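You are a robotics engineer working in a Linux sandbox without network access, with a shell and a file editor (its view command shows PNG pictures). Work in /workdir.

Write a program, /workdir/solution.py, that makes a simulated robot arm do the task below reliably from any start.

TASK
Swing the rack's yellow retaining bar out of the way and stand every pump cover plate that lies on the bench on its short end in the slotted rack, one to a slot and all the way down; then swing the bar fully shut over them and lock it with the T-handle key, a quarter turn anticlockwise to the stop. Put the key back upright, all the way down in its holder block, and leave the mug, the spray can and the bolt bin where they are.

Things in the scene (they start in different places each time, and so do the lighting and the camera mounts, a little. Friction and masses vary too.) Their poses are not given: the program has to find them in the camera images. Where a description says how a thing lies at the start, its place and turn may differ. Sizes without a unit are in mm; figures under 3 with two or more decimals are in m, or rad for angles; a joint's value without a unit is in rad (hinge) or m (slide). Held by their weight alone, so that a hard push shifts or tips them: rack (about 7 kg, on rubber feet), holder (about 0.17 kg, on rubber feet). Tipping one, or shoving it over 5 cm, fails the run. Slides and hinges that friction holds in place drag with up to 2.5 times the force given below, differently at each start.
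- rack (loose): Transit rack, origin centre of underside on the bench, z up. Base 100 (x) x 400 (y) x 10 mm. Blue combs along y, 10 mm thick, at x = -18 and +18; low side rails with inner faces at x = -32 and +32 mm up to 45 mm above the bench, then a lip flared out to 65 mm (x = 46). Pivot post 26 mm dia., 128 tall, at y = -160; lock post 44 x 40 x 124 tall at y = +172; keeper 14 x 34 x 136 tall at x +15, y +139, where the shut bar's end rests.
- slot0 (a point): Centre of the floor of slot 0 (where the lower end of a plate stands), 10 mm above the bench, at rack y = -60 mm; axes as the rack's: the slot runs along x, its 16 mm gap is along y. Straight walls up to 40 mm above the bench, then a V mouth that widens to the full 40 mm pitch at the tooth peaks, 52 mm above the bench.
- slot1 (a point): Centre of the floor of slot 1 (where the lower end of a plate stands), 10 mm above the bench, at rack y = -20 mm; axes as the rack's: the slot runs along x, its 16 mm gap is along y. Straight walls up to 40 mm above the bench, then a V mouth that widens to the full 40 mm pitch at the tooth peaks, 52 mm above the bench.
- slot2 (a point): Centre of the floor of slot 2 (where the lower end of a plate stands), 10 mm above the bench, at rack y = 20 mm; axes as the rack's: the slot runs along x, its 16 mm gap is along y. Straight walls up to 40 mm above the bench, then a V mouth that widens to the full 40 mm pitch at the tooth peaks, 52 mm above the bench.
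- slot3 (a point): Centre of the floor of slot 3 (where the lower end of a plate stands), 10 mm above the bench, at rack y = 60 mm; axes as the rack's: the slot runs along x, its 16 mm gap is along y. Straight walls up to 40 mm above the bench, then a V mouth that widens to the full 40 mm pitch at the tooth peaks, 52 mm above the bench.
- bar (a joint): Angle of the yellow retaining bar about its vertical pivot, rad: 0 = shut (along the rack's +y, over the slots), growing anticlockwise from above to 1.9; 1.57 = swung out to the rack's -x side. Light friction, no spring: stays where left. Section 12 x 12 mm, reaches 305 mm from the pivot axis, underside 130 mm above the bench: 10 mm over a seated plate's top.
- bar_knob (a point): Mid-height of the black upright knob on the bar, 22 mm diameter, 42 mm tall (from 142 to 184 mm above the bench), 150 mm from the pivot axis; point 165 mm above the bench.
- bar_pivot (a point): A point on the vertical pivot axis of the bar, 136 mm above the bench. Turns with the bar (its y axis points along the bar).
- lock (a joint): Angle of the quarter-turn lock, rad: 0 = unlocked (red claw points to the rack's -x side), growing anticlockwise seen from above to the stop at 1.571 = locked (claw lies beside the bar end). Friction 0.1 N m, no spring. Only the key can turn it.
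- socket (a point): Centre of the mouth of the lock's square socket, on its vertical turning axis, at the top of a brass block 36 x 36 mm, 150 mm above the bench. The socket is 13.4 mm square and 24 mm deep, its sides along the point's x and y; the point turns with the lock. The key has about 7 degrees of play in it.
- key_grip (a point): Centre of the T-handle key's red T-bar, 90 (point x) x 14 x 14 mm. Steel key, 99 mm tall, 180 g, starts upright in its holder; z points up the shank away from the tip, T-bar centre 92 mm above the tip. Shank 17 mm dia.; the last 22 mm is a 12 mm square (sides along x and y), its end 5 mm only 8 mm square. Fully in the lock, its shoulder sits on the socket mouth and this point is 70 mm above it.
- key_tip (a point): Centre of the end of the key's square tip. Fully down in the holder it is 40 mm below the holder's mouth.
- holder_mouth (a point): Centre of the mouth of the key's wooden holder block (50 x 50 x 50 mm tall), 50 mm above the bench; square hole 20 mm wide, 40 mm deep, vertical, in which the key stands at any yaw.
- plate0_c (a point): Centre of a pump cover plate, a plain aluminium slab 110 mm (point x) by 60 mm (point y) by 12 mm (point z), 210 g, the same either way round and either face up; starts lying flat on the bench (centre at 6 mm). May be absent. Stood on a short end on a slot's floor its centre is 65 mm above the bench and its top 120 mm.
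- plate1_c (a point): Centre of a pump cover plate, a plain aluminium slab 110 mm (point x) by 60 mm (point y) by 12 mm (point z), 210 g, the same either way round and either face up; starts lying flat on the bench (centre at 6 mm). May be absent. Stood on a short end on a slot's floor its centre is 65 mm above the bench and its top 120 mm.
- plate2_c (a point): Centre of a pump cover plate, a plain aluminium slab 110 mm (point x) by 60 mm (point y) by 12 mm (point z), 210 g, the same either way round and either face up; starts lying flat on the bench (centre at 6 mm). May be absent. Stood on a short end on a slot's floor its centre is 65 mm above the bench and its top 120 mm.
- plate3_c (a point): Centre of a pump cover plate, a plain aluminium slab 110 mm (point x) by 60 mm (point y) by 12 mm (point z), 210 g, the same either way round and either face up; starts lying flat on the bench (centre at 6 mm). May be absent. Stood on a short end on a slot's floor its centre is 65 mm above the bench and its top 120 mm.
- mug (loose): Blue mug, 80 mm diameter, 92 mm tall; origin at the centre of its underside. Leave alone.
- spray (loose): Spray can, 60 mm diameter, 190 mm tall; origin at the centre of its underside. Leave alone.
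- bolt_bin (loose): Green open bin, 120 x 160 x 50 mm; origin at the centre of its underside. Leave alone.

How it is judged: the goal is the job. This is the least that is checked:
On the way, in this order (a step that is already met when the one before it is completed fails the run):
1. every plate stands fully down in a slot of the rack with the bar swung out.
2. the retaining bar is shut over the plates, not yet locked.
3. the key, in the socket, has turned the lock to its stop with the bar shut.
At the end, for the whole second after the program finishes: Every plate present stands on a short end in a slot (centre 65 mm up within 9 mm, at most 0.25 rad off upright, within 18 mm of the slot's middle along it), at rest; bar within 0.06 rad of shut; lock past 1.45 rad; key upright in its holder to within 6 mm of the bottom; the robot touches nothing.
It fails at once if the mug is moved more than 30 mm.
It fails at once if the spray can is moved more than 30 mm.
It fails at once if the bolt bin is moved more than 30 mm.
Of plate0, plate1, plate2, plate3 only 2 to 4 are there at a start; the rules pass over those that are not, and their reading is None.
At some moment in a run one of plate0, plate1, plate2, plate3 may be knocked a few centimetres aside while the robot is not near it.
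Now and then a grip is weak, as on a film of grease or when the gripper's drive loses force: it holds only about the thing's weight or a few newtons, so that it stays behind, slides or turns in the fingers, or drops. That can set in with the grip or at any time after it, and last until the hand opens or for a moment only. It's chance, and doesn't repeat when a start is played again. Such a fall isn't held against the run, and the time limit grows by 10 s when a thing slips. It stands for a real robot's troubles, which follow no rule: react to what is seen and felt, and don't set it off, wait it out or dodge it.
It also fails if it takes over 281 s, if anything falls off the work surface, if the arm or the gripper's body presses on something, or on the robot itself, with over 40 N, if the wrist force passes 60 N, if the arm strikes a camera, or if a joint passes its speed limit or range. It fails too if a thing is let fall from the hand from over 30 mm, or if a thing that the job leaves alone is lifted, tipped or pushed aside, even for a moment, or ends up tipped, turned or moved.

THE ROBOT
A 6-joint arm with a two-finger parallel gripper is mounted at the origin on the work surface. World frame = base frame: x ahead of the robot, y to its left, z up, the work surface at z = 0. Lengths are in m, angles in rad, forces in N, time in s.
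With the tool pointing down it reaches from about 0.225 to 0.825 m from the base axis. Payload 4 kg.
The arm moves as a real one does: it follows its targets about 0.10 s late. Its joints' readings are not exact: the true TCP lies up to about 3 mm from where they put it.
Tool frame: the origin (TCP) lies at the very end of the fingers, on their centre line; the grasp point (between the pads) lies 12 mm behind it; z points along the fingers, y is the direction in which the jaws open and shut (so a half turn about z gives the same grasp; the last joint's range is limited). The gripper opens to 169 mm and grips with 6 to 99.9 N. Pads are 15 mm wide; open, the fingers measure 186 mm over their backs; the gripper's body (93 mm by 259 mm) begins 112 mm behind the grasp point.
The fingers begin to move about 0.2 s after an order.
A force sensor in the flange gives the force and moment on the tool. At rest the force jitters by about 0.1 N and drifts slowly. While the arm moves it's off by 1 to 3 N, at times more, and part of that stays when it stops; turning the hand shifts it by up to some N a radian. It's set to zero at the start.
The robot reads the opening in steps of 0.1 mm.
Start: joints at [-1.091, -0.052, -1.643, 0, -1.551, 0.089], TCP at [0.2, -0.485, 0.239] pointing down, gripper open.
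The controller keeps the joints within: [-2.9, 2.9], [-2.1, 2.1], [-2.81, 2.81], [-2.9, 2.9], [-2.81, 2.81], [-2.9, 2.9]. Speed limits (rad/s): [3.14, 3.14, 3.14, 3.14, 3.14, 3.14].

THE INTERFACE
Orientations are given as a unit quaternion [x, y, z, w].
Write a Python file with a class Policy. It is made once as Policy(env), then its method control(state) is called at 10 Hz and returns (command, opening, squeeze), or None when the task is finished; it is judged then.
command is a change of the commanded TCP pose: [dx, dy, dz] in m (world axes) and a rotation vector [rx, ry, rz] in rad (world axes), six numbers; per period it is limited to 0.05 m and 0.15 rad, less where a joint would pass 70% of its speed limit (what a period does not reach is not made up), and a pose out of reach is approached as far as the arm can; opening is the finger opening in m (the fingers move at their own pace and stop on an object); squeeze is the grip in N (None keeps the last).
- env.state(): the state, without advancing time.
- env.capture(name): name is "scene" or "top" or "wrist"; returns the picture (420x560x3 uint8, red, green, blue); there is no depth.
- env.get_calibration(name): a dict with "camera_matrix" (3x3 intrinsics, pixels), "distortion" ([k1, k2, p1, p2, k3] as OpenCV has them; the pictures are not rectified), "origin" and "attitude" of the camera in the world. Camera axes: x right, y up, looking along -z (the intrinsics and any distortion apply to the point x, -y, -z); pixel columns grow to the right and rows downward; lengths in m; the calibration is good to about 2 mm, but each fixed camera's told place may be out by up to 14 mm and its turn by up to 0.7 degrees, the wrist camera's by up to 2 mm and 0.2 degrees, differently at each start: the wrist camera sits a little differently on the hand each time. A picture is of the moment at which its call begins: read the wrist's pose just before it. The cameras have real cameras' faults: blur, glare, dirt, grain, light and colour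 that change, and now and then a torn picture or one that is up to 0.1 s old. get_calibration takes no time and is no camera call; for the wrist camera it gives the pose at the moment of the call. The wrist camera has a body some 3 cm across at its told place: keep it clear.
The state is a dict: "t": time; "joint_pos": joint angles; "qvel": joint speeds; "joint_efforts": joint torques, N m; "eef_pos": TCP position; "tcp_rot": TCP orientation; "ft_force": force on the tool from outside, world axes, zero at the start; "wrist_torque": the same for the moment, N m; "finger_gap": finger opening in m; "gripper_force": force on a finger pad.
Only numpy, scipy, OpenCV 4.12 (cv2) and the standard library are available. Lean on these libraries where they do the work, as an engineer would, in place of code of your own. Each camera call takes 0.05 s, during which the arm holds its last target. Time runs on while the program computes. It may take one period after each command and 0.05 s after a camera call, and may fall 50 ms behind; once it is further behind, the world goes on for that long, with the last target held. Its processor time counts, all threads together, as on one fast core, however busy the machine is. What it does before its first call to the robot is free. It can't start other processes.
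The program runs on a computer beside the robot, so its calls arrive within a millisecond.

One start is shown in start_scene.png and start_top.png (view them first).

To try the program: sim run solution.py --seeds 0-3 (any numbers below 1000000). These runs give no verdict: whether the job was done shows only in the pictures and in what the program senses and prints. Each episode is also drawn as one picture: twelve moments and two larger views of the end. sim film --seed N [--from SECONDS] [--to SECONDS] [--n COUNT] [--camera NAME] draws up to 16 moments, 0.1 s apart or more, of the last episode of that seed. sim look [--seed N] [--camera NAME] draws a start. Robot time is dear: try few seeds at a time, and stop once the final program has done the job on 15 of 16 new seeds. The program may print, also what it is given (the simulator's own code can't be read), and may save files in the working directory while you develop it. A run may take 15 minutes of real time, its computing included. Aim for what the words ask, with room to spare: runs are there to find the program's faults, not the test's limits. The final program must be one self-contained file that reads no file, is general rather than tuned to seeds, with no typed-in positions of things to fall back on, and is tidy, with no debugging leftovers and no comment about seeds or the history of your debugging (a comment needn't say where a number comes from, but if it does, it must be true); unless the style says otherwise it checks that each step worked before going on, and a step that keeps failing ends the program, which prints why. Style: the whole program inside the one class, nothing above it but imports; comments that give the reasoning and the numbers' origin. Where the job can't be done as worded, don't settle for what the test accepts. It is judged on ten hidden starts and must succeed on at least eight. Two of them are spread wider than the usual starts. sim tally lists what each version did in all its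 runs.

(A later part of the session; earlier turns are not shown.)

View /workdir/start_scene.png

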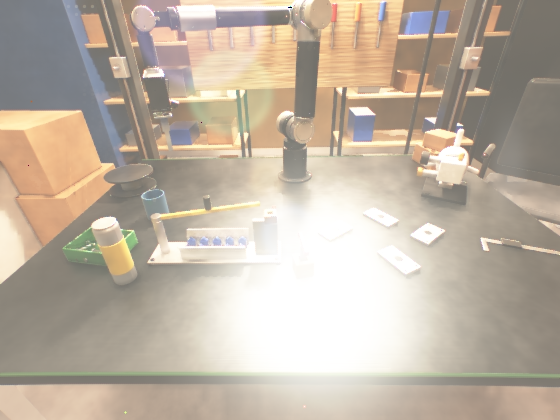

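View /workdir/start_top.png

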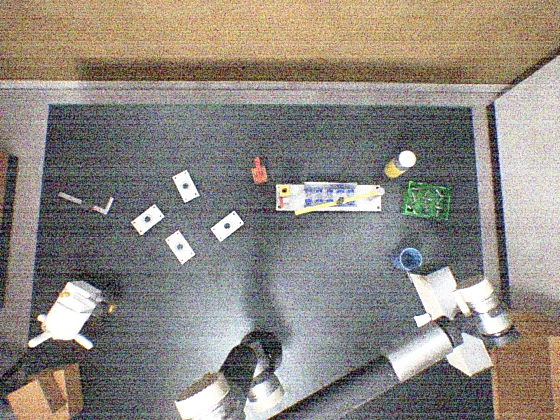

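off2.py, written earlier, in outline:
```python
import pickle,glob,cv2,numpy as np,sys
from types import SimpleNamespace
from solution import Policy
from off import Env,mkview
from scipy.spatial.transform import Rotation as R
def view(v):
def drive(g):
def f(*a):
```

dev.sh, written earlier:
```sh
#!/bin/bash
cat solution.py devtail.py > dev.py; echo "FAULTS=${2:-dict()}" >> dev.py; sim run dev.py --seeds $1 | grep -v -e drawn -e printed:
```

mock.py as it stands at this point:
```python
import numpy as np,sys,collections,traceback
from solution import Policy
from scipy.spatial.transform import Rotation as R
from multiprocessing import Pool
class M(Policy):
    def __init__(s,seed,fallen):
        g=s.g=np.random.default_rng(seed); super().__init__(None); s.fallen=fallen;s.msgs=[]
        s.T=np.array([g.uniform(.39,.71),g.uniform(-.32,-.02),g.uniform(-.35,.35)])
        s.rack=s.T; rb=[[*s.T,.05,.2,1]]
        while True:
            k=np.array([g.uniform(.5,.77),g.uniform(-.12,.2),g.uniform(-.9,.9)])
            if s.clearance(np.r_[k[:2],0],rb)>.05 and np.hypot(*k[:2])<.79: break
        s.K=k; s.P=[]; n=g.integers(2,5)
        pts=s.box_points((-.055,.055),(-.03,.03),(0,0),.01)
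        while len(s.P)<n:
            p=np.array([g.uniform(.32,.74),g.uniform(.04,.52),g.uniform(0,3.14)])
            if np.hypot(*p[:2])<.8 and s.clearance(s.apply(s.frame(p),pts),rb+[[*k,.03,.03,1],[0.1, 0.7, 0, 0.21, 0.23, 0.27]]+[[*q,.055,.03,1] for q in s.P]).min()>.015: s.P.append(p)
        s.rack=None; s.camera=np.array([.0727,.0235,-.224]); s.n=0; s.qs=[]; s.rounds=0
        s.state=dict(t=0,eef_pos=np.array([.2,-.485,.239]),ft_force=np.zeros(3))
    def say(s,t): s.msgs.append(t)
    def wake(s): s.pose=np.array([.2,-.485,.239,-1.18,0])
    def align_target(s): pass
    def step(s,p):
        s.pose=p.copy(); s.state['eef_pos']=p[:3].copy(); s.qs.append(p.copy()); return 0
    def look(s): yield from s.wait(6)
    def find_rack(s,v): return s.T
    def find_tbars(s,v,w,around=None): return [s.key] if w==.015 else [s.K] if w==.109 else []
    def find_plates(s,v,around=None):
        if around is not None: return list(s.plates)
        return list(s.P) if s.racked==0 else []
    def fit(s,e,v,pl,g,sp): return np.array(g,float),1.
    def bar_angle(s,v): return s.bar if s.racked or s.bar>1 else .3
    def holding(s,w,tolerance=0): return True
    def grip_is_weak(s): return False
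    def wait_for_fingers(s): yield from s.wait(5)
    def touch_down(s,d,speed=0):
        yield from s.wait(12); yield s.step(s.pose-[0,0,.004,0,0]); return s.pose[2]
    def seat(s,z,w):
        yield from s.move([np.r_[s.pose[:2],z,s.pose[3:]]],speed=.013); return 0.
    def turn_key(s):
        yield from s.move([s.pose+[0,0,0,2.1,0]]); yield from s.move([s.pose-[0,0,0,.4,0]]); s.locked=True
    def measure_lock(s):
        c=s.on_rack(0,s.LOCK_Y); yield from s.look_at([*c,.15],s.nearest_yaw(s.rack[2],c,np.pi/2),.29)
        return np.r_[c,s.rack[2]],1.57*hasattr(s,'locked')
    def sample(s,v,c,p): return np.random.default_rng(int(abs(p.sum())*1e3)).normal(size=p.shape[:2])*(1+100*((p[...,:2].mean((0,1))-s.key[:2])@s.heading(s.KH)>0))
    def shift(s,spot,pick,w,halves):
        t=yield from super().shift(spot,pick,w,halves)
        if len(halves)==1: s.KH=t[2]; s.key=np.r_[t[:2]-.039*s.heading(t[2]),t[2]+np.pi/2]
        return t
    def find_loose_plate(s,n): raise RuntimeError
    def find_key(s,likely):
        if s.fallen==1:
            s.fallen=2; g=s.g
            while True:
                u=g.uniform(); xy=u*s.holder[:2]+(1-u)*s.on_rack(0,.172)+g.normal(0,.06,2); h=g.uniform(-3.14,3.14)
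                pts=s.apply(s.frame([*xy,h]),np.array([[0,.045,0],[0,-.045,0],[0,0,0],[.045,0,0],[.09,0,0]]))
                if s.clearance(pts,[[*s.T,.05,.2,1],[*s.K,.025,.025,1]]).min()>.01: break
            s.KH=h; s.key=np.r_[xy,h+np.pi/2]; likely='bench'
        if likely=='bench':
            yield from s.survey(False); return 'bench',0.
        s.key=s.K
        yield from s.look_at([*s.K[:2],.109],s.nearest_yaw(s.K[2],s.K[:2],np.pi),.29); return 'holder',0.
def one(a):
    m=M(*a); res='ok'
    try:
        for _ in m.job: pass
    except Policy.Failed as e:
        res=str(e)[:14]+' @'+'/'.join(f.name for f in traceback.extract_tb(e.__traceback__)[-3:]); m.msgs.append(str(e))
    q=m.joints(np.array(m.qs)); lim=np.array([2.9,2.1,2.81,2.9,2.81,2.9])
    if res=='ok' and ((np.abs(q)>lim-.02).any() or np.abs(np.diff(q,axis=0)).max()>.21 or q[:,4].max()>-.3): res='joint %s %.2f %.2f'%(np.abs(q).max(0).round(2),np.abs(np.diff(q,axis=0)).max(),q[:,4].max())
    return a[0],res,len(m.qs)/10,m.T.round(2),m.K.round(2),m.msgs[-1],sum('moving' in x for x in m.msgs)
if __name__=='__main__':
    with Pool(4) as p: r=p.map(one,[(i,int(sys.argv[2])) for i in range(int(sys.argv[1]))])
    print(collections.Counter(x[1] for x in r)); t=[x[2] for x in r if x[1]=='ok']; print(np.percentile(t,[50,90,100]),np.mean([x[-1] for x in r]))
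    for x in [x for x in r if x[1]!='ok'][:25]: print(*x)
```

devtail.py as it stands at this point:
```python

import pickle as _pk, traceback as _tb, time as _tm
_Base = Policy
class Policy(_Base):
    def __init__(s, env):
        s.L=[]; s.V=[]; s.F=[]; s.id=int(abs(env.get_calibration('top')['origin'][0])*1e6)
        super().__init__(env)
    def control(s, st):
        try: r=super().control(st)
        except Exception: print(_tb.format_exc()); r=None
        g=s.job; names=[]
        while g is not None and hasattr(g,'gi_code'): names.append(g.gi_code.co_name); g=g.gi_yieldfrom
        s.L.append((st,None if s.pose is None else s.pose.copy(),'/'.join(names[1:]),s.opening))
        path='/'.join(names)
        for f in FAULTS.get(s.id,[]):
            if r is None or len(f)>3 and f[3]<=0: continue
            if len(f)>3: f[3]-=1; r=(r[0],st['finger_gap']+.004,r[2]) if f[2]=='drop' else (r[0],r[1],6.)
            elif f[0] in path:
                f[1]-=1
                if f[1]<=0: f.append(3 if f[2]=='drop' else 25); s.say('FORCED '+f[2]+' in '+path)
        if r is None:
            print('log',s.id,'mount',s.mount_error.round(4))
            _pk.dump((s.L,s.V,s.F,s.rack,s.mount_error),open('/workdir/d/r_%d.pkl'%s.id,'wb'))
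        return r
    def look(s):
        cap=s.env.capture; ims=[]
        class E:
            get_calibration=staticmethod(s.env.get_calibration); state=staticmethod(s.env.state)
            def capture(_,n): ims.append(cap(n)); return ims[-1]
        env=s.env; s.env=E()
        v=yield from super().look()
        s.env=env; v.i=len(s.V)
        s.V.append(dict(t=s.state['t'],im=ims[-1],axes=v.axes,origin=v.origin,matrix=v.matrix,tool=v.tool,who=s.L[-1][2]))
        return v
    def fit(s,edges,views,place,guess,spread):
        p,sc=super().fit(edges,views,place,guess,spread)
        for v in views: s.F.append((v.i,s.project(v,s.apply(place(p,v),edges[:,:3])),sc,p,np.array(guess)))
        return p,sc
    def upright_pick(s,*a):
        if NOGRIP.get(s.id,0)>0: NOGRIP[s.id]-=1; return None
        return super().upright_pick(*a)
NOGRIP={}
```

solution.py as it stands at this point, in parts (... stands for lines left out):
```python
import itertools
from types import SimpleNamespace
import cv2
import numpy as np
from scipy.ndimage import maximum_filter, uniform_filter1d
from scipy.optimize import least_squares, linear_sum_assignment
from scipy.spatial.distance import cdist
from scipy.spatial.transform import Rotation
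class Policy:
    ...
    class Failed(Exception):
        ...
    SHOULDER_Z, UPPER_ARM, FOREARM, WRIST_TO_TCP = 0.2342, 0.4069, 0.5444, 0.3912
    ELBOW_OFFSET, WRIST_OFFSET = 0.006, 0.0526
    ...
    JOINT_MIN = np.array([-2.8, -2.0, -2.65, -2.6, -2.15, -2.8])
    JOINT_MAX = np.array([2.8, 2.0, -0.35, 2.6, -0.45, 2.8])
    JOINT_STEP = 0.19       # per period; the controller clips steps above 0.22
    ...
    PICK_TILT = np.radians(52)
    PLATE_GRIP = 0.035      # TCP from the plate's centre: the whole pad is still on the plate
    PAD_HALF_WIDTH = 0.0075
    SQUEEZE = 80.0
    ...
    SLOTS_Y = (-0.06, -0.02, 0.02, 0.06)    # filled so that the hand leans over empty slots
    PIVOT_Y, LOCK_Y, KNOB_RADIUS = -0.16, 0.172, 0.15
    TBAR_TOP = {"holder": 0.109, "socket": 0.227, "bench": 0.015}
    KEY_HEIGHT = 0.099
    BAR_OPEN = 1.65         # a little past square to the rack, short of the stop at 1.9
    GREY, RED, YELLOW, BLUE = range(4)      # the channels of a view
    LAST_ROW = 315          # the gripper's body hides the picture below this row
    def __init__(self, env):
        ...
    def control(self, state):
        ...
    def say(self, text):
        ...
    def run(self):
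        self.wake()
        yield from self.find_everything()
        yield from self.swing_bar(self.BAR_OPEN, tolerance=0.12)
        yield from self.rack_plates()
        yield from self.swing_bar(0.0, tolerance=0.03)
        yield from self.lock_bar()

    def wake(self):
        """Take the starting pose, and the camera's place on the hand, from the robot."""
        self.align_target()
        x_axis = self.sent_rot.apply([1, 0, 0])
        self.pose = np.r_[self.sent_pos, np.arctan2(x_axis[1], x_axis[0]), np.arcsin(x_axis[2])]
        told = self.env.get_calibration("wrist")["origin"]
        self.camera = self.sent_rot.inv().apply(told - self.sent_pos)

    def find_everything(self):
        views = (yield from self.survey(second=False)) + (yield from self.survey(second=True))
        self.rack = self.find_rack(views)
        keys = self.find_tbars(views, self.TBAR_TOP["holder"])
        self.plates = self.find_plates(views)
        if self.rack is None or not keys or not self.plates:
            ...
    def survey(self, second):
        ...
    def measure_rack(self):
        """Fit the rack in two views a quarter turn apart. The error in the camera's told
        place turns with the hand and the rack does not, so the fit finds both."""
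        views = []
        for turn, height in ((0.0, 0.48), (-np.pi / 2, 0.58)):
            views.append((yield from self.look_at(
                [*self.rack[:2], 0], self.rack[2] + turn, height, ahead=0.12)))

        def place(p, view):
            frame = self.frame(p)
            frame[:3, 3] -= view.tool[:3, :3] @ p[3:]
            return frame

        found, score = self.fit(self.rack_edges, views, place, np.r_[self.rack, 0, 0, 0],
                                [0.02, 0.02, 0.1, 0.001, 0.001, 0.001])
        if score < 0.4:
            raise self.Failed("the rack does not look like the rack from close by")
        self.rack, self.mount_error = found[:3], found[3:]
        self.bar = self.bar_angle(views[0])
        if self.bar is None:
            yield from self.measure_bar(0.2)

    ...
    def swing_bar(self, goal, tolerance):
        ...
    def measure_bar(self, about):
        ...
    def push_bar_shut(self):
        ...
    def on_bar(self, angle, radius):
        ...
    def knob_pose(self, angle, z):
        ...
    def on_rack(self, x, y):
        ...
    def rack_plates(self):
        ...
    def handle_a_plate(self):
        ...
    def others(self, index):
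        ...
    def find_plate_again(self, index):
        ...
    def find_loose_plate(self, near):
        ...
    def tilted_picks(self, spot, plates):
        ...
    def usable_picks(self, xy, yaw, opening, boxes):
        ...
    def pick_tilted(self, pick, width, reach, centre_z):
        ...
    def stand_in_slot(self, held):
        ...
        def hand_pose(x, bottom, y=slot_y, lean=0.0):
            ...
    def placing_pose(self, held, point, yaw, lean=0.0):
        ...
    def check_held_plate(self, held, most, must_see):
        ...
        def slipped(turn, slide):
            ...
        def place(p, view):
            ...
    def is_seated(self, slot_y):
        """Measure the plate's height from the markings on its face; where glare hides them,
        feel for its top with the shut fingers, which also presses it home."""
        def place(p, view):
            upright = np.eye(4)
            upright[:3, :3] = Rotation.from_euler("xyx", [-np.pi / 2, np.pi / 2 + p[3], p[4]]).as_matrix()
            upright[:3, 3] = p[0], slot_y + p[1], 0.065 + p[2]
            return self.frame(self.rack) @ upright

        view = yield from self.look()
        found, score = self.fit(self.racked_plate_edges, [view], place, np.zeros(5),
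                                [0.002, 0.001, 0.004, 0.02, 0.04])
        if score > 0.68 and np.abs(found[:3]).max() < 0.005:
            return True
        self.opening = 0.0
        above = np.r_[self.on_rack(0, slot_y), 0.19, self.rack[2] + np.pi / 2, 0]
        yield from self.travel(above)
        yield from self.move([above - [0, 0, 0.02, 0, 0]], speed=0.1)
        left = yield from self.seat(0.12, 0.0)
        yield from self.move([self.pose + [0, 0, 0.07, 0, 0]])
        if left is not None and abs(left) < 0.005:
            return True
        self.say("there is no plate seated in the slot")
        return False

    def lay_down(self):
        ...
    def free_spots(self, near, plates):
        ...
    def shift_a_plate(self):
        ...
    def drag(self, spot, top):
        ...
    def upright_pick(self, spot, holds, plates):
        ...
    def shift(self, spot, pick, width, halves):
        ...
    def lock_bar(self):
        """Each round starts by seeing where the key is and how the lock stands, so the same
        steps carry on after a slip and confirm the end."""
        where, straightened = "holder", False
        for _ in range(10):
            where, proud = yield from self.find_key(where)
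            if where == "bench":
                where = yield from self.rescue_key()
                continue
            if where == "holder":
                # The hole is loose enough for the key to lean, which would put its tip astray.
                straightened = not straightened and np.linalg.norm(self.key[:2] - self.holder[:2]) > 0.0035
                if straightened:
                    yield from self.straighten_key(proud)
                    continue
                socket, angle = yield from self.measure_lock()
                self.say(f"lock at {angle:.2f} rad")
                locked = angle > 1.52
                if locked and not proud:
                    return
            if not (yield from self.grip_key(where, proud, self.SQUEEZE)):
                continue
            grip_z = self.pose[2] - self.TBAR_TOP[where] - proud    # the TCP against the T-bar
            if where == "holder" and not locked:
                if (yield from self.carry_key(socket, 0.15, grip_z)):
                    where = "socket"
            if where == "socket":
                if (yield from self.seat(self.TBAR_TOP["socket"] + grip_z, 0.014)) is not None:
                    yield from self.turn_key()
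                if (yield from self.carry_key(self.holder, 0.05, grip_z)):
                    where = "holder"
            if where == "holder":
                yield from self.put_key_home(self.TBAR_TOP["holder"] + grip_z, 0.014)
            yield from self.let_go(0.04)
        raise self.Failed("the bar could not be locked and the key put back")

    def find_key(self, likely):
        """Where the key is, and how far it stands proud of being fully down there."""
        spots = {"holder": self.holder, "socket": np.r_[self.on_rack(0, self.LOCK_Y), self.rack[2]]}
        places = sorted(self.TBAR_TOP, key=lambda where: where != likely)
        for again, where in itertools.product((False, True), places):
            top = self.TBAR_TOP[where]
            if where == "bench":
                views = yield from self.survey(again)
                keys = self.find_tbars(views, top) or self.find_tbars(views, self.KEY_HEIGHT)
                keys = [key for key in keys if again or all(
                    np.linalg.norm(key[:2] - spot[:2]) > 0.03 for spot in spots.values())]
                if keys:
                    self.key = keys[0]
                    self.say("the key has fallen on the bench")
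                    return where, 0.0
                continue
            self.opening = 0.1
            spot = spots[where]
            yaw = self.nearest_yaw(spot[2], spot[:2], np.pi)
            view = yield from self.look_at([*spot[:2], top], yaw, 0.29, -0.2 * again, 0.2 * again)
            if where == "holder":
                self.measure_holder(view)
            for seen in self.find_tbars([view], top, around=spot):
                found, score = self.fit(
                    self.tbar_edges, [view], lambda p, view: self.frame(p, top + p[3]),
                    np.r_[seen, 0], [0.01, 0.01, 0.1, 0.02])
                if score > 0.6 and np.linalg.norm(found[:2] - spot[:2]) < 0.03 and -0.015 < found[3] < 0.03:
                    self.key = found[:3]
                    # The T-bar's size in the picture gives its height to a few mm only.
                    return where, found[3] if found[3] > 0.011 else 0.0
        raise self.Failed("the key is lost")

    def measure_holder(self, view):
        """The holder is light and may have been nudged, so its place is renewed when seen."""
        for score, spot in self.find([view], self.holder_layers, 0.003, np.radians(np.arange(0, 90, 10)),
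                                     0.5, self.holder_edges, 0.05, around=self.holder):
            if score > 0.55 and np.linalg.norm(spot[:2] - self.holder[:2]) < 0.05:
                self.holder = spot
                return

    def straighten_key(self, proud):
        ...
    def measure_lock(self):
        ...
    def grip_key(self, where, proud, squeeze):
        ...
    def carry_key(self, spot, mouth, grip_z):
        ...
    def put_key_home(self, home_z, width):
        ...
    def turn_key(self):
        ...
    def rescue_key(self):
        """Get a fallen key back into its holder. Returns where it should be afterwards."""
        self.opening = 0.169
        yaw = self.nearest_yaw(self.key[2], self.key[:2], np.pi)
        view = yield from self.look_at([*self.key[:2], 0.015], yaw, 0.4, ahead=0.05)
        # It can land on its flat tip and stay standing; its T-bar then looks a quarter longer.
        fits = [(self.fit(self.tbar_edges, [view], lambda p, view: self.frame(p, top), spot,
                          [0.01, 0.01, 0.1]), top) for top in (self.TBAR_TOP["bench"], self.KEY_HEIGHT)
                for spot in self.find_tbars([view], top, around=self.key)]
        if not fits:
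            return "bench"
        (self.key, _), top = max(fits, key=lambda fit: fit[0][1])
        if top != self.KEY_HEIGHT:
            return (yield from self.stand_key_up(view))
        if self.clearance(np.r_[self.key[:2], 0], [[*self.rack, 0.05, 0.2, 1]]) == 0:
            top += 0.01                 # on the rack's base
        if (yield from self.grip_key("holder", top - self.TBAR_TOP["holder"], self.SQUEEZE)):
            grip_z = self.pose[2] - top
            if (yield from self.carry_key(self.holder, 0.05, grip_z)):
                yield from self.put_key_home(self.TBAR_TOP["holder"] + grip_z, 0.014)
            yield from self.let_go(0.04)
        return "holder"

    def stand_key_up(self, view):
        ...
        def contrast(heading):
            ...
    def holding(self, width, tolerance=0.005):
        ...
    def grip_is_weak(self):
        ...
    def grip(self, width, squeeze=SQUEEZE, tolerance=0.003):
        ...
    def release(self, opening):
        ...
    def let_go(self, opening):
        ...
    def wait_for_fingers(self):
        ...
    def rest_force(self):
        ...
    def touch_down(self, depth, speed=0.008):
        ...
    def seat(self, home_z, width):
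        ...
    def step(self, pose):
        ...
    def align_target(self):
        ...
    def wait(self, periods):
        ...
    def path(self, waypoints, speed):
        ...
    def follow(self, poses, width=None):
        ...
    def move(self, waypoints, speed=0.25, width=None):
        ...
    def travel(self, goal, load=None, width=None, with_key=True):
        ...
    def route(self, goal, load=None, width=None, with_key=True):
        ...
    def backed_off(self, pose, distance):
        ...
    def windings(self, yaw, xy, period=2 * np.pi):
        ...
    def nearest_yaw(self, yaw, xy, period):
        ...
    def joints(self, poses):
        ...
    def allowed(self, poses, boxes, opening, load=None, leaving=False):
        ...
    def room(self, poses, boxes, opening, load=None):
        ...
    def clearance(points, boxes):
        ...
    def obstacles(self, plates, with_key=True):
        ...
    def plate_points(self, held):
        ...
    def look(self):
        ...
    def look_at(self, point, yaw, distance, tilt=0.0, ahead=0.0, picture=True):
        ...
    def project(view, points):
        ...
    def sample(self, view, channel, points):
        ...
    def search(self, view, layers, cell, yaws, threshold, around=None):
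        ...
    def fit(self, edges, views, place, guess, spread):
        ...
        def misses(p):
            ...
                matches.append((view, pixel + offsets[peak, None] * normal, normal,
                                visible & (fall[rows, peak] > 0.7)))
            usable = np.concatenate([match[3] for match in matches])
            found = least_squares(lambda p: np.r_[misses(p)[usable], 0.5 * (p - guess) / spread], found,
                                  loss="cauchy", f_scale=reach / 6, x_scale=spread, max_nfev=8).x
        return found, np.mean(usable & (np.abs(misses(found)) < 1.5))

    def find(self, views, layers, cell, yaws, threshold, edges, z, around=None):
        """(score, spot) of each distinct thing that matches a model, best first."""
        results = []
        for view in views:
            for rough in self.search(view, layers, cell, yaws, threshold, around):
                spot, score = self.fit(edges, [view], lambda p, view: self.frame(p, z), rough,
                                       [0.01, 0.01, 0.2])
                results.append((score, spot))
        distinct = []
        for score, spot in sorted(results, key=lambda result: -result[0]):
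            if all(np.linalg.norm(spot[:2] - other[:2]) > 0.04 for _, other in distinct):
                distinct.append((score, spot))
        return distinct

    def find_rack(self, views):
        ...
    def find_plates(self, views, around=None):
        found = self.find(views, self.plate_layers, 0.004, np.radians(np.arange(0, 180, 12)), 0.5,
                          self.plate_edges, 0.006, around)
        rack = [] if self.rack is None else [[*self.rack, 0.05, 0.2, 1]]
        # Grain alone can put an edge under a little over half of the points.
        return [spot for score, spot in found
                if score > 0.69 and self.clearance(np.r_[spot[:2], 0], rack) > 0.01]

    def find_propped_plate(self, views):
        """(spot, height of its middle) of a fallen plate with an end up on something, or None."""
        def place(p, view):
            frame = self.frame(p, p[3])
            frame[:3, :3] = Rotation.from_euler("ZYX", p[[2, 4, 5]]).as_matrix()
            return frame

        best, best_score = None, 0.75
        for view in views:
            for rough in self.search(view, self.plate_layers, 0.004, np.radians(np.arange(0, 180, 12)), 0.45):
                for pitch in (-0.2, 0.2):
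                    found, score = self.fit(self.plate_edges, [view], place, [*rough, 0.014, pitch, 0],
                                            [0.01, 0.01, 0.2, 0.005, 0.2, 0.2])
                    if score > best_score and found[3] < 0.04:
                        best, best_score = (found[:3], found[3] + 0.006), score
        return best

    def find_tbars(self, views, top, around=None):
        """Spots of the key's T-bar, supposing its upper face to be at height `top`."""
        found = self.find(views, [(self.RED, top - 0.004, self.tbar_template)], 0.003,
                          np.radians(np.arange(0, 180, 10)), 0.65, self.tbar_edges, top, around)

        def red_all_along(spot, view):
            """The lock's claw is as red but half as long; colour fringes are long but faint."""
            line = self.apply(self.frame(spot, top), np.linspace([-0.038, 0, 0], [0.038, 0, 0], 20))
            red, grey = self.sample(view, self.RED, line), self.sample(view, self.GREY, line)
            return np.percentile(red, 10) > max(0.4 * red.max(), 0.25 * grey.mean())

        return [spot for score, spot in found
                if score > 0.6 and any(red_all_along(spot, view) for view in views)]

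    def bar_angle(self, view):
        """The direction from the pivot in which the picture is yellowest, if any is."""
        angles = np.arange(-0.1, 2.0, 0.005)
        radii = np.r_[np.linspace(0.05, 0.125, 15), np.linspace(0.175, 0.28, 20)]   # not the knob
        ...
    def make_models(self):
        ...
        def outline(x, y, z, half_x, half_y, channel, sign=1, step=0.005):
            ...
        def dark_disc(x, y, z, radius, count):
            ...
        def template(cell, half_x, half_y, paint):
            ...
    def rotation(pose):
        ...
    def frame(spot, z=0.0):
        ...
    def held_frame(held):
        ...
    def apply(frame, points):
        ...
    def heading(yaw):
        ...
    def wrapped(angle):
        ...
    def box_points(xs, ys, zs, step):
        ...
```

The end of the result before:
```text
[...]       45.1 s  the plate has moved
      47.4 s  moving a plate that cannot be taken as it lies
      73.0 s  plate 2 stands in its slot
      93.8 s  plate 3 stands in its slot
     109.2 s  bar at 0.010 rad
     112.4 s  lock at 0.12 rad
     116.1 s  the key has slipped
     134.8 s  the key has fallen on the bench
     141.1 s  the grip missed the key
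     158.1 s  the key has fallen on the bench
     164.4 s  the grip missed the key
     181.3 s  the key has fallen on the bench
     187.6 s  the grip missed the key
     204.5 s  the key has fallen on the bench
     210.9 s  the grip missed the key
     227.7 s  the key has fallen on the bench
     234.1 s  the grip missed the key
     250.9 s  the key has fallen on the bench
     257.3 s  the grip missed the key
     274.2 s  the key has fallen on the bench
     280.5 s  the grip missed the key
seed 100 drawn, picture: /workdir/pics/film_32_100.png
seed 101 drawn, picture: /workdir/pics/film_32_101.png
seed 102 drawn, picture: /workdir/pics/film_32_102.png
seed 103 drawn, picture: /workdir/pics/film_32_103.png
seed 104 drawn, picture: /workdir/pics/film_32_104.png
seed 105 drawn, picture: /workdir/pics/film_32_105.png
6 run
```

```bash
cd /workdir; sim film --seed 105 --from 114.4 --to 117 --n 12 --camera scene; sim film --seed 105 --from 118 --to 142 --n 16 --camera wrist; ls -t pics | head -2
```

View /workdir/pics/film_32_105.png

```text
picture: /workdir/pics/part_0_105.png
picture: /workdir/pics/part_1_105.png
part_1_105.png
part_0_105.png
```

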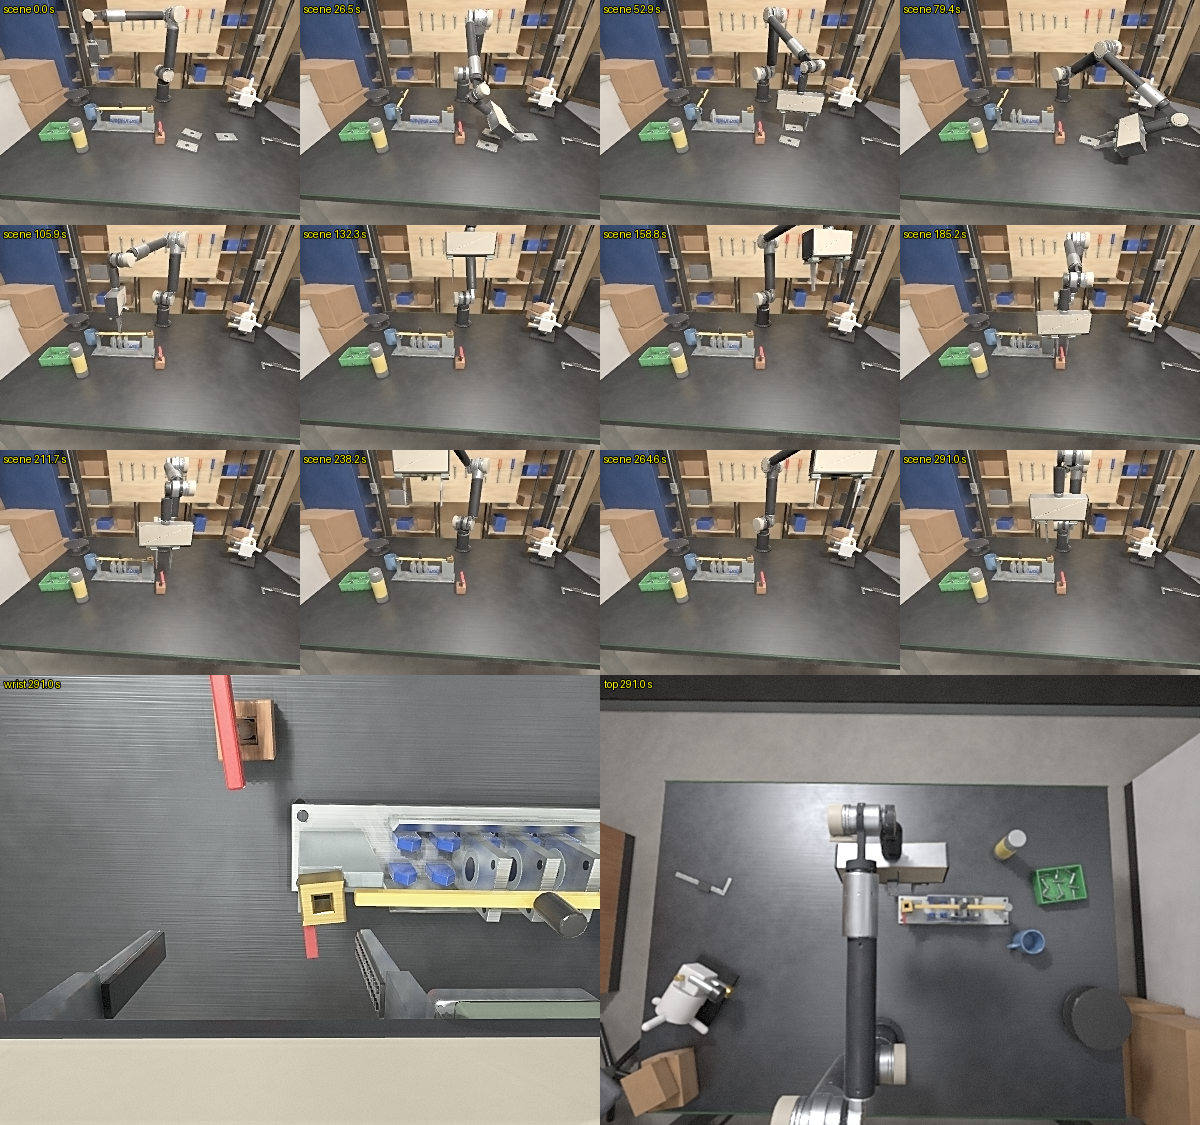

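View /workdir/pics/part_1_105.png

```bash
cd /workdir; sim film --seed 105 --from 110 --to 121 --n 12 --camera wrist
```

View /workdir/pics/part_2_105.png

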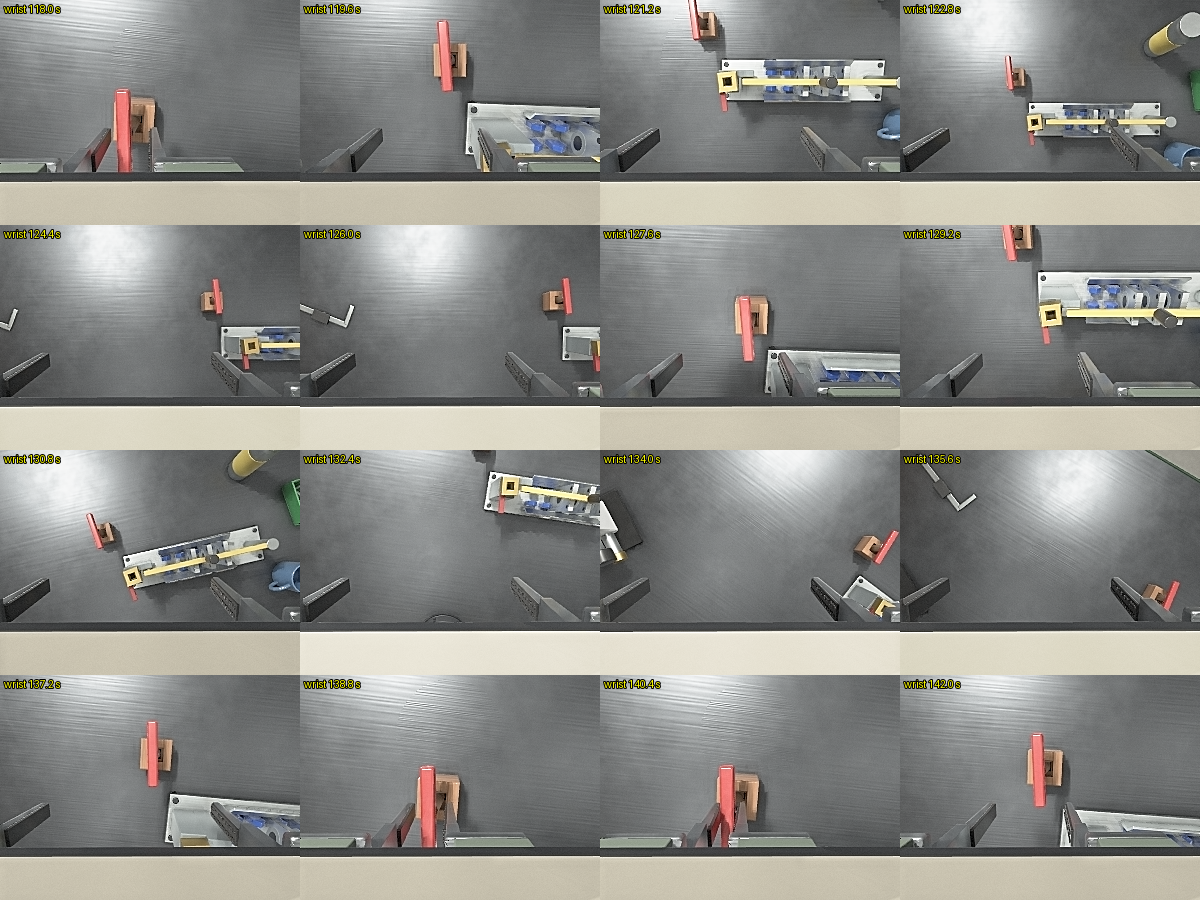

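```text
picture: /workdir/pics/part_2_105.png
```

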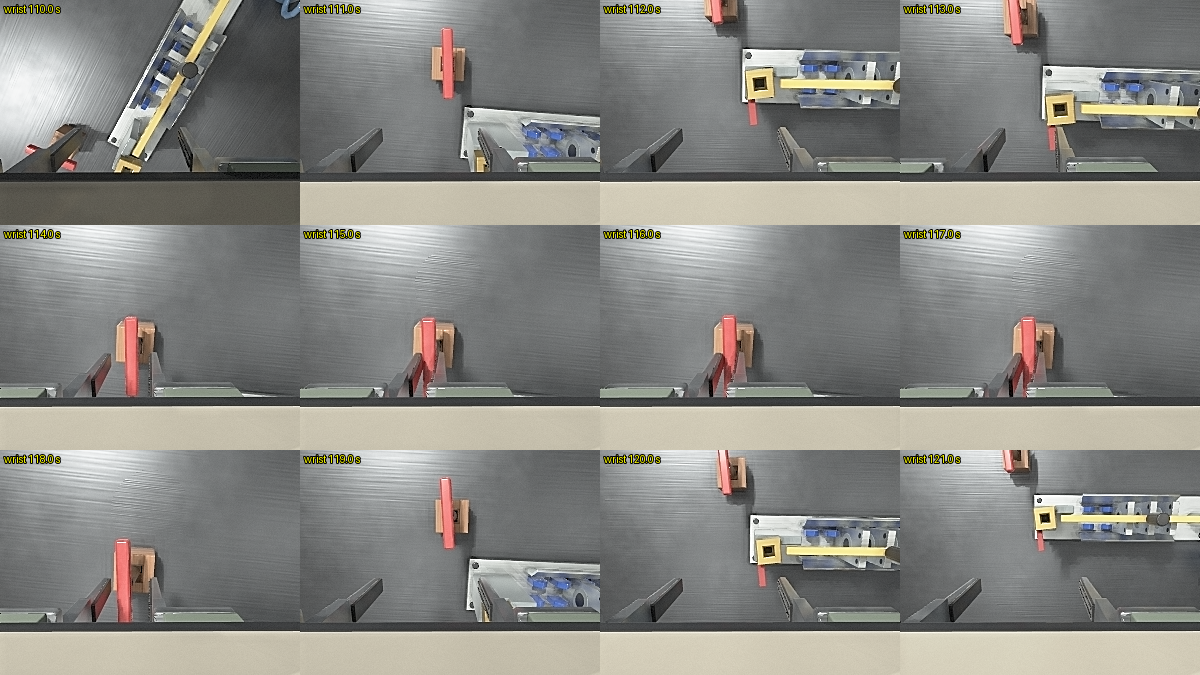

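```bash
cd /workdir; python3 - <<'E'
exec(open('ed.py').read())
between("    def find(self, views","    def find_propped_plate",'''    def find(self, views, layers, cell, yaws, threshold, refine, around=None):
        """(spot, score) of each distinct thing that matches a model, best first.
        refine(view, rough spot) fits the model's edges."""
        results = [refine(view, rough) for view in views
                   for rough in self.search(view, layers, cell, yaws, threshold, around)]
        distinct = []
        for spot, score in sorted(results, key=lambda result: -result[1]):
            if all(np.linalg.norm(spot[:2] - other[:2]) > 0.04 for other, _ in distinct):
                distinct.append((spot, score))
        return distinct

    def level_fit(self, edges, z):
        """A `refine` for a model that lies level at height z."""
        return lambda view, rough: self.fit(edges, [view], lambda p, view: self.frame(p, z), rough,
                                            [0.01, 0.01, 0.2])

    def fit_tbar(self, view, rough, top, height_spread=1e-5):
        """[x, y, yaw, height above `top`] of the T-bar, and the score. Its width is left free:
        a side face shows when the key leans or is seen from aside."""
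        found, score = self.fit(
            self.tbar_edges, [view], lambda p, view: self.frame(p, top + p[3]) @ np.diag([1, p[4], 1, 1]),
            np.r_[rough[:3], 0, 1], [0.01, 0.01, 0.2, height_spread, 0.05])
        return found[:4], score * (0.8 < found[4] < 1.5)

    def find_rack(self, views):
        found = self.find(views, self.rack_layers, 0.005, np.radians(np.arange(-90, 91, 5)), 0.35,
                          self.level_fit(self.rack_edges, 0.0))
        return found[0][0] if found and found[0][1] > 0.4 else None

    def find_plates(self, views, around=None):
        found = self.find(views, self.plate_layers, 0.004, np.radians(np.arange(0, 180, 12)), 0.5,
                          self.level_fit(self.plate_edges, 0.006), around)
        rack = [] if self.rack is None else [[*self.rack, 0.05, 0.2, 1]]
        # Grain alone can put an edge under a little over half of the points.
        return [spot for spot, score in found
                if score > 0.69 and self.clearance(np.r_[spot[:2], 0], rack) > 0.01]

''')
rep("np.radians(np.arange(0, 180, 10)), 0.65, self.tbar_edges, top, around)","np.radians(np.arange(0, 180, 10)), 0.65,\n                          lambda view, rough: self.fit_tbar(view, rough, top), around)")
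rep("return [spot for score, spot in found\n                if score > 0.6 and any","return [spot[:3] for spot, score in found\n                if score > 0.6 and any")
rep('''        for score, spot in self.find([view], self.holder_layers, 0.003, np.radians(np.arange(0, 90, 10)),
                                     0.5, self.holder_edges, 0.05, around=self.holder):''','''        for spot, score in self.find([view], self.holder_layers, 0.003, np.radians(np.arange(0, 90, 10)),
                                     0.5, self.level_fit(self.holder_edges, 0.05), around=self.holder):''')
rep('''                found, score = self.fit(
                    self.tbar_edges, [view], lambda p, view: self.frame(p, top + p[3]),
                    np.r_[seen, 0], [0.01, 0.01, 0.1, 0.02])
''','''                found, score = self.fit_tbar(view, seen, top, height_spread=0.02)
''')
rep("# The T-bar's size in the picture","# The T-bar's length in the picture")
between("        fits = [(self.fit(self.tbar_edges",'        if (yield from self.grip_key("holder", top','''        fits = [self.fit_tbar(view, spot, top, height_spread=0.05)[0] + [0, 0, 0, top]
                for top in (self.KEY_HEIGHT, self.TBAR_TOP["bench"])
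                for spot in self.find_tbars([view], top, around=self.key)]
        if not fits:
            return "bench"
        self.key = fits[0][:3]
        if fits[0][3] < 0.06:
            return (yield from self.stand_key_up(view))
        top = self.KEY_HEIGHT
        if self.clearance(np.r_[self.key[:2], 0], [[*self.rack, 0.05, 0.2, 1], [*self.holder, 0.02, 0.02, 1]]) == 0:
            top += 0.01                 # the rack's base and the holder's floor are both 10 mm up
''')
rep('''        if self.clearance(np.r_[self.key[:2], 0], [[*self.rack, 0.05, 0.2, 1], [*self.holder, 0.02, 0.02, 1]]) == 0:
''','''        floors = [[*self.rack, 0.05, 0.2, 1], [*self.holder, 0.02, 0.02, 1]]
        if self.clearance(np.r_[self.key[:2], 0], floors) == 0:
''')
rep('''        self.key = fits[0][:3]
        if fits[0][3] < 0.06:
            return''','''        self.key = fits[0][:3]
        if fits[0][3] < 0.06:
            self.key = self.fit_tbar(view, self.key, self.TBAR_TOP["bench"])[0][:3]
            return''')
rep('''        where, straightened = "holder", False
''','''        where, straightened, rescues = "holder", False, 0
''')
rep('''                where = yield from self.rescue_key()
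''','''                rescues += 1
                if rescues > 4:
                    raise self.Failed("the fallen key cannot be got back into its holder")
                where = yield from self.rescue_key()
''')
save()
E
python3 - <<'E'
from off2 import *
for fn in sorted(glob.glob('d/r_*')):
    L,V,F,rack,me=pickle.load(open(fn,'rb'));P.rack=rack
    vs=[view(v) for v in V if 'find_everything' in v['who']]
    o=[]
    for v in V:
        if 'find_key/look_at' in v['who']:
            w=view(v)
            for k in P.find_tbars([w],.109):
                f,sc=P.fit_tbar(w,k,.109,.02);o.append('z%.1f w%.2f s%.2f'%(f[3]*1e3,last[-1][0][4],sc))
        if 'stand_key_up/look' in v['who'] or 'rescue_key/look' in v['who']:
            w=view(v);o.append([(t,(P.fit_tbar(w,k,t,.05)[0][3]+t).round(3)) for t in (.099,.015) for k in P.find_tbars([w],t)])
    print(fn,len(P.find_plates(vs)),len(P.find_tbars(vs,.109)),P.find_rack(vs).round(3),o)
E
sed -i 's/    def bar_angle(s,v)/    def fit_tbar(s,v,r,t,height_spread=0): return np.r_[r[:3],0],1.\n    def bar_angle(s,v)/' mock.py; OMP_NUM_THREADS=1 python3 mock.py 40 1 | head -3
sed -i "s/FAULTS.get(s.id,\[\])/FAULTS.get(s.id,FAULTS.get(0,[]))/" devtail.py
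./dev.sh 105 "{0:[['carry_key/move',2,'weak'],['carry_key/travel',7,'drop']]}"
```

```text
d/r_341632.pkl 3 1 [ 0.617 -0.149  0.178] ['z0.0 w0.98 s1.00', 'z-1.4 w1.00 s1.00']
d/r_344932.pkl 3 1 [ 0.47  -0.178  0.06 ] ['z-1.3 w0.99 s1.00', 'z-2.3 w0.99 s1.00']
d/r_348385.pkl 4 1 [ 0.468 -0.183 -0.192] ['z-1.4 w1.00 s1.00', 'z-0.9 w1.00 s1.00']
d/r_355739.pkl 2 1 [ 0.47  -0.179 -0.09 ] ['z-0.1 w0.98 s1.00', 'z-0.4 w1.00 s1.00', 'z-0.8 w0.99 s1.00', 'z-0.5 w1.01 s1.00']
d/r_357595.pkl 2 1 [ 0.655 -0.159 -0.185] ['z2.0 w1.05 s0.99', 'z-14.0 w1.01 s1.00', 'z-2.8 w0.94 s1.00', [(0.099, np.float64(0.093)), (0.015, np.float64(0.084))], 'z0.1 w1.01 s1.00', 'z-0.0 w1.02 s1.00']
d/r_360074.pkl 4 1 [ 0.491 -0.252 -0.168] ['z-2.2 w0.97 s1.00', 'z-2.3 w0.97 s1.00']
d/r_361216.pkl 2 1 [ 0.438 -0.269  0.106] ['z-0.4 w0.98 s1.00', [(0.015, np.float64(0.022))], [(0.015, np.float64(0.013))], 'z-2.3 w0.99 s1.00', 'z-0.2 w0.98 s1.00']
d/r_368655.pkl 3 1 [ 0.455 -0.06  -0.172] ['z-1.7 w0.98 s1.00', 'z-2.5 w1.00 s1.00']
d/r_369032.pkl 4 1 [ 0.546 -0.237 -0.194] ['z-0.2 w1.01 s1.00', 'z-0.2 w1.01 s1.00']
d/r_377382.pkl 2 1 [ 0.564 -0.207 -0.167] ['z-2.5 w1.00 s1.00', 'z-1.1 w0.99 s1.00']
d/r_378367.pkl 2 1 [ 0.532 -0.272  0.007] ['z-0.0 w0.98 s1.00', 'z-1.4 w0.99 s1.00']
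d/r_379368.pkl 3 1 [ 0.479 -0.269 -0.051] ['z-0.3 w1.02 s1.00', 'z-1.1 w1.02 s1.00']
Counter({'ok': 40})
[175.55 193.46 206.3 ] 1.775
seed 105: ran (211.65 s, 4.3 s of it while the program computed)
  peaks (forces smoothed over 0.04 s; joint_speed as a share of its limit): {'wrist_N': 12.3, 'joint_speed': 0.49}
      16.1 s  rack at [ 0.465 -0.258  0.002], key at [ 0.588 -0.023  0.098], 3 plates
      22.6 s  bar at 1.650 rad
      40.9 s  plate 1 stands in its slot
      45.4 s  the plate has moved
      47.6 s  moving a plate that cannot be taken as it lies
      73.3 s  plate 2 stands in its slot
      94.1 s  plate 3 stands in its slot
     109.5 s  bar at 0.010 rad
     112.7 s  lock at 0.12 rad
     115.3 s  FORCED weak in run/lock_bar/carry_key/move/follow
     116.3 s  the key has slipped
     120.6 s  lock at 0.12 rad
     124.8 s  FORCED drop in run/lock_bar/carry_key/travel/follow
     125.5 s  the key has slipped
     143.7 s  the key has fallen on the bench
     160.2 s  the key has fallen on the bench
     176.8 s  the key has fallen on the bench
     193.3 s  the key has fallen on the bench
     209.9 s  the key has fallen on the bench
     209.9 s  giving up: the fallen key cannot be got back into its holder
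    log 355241 mount [ 0.0001 -0.0017  0.    ]
1 run
```

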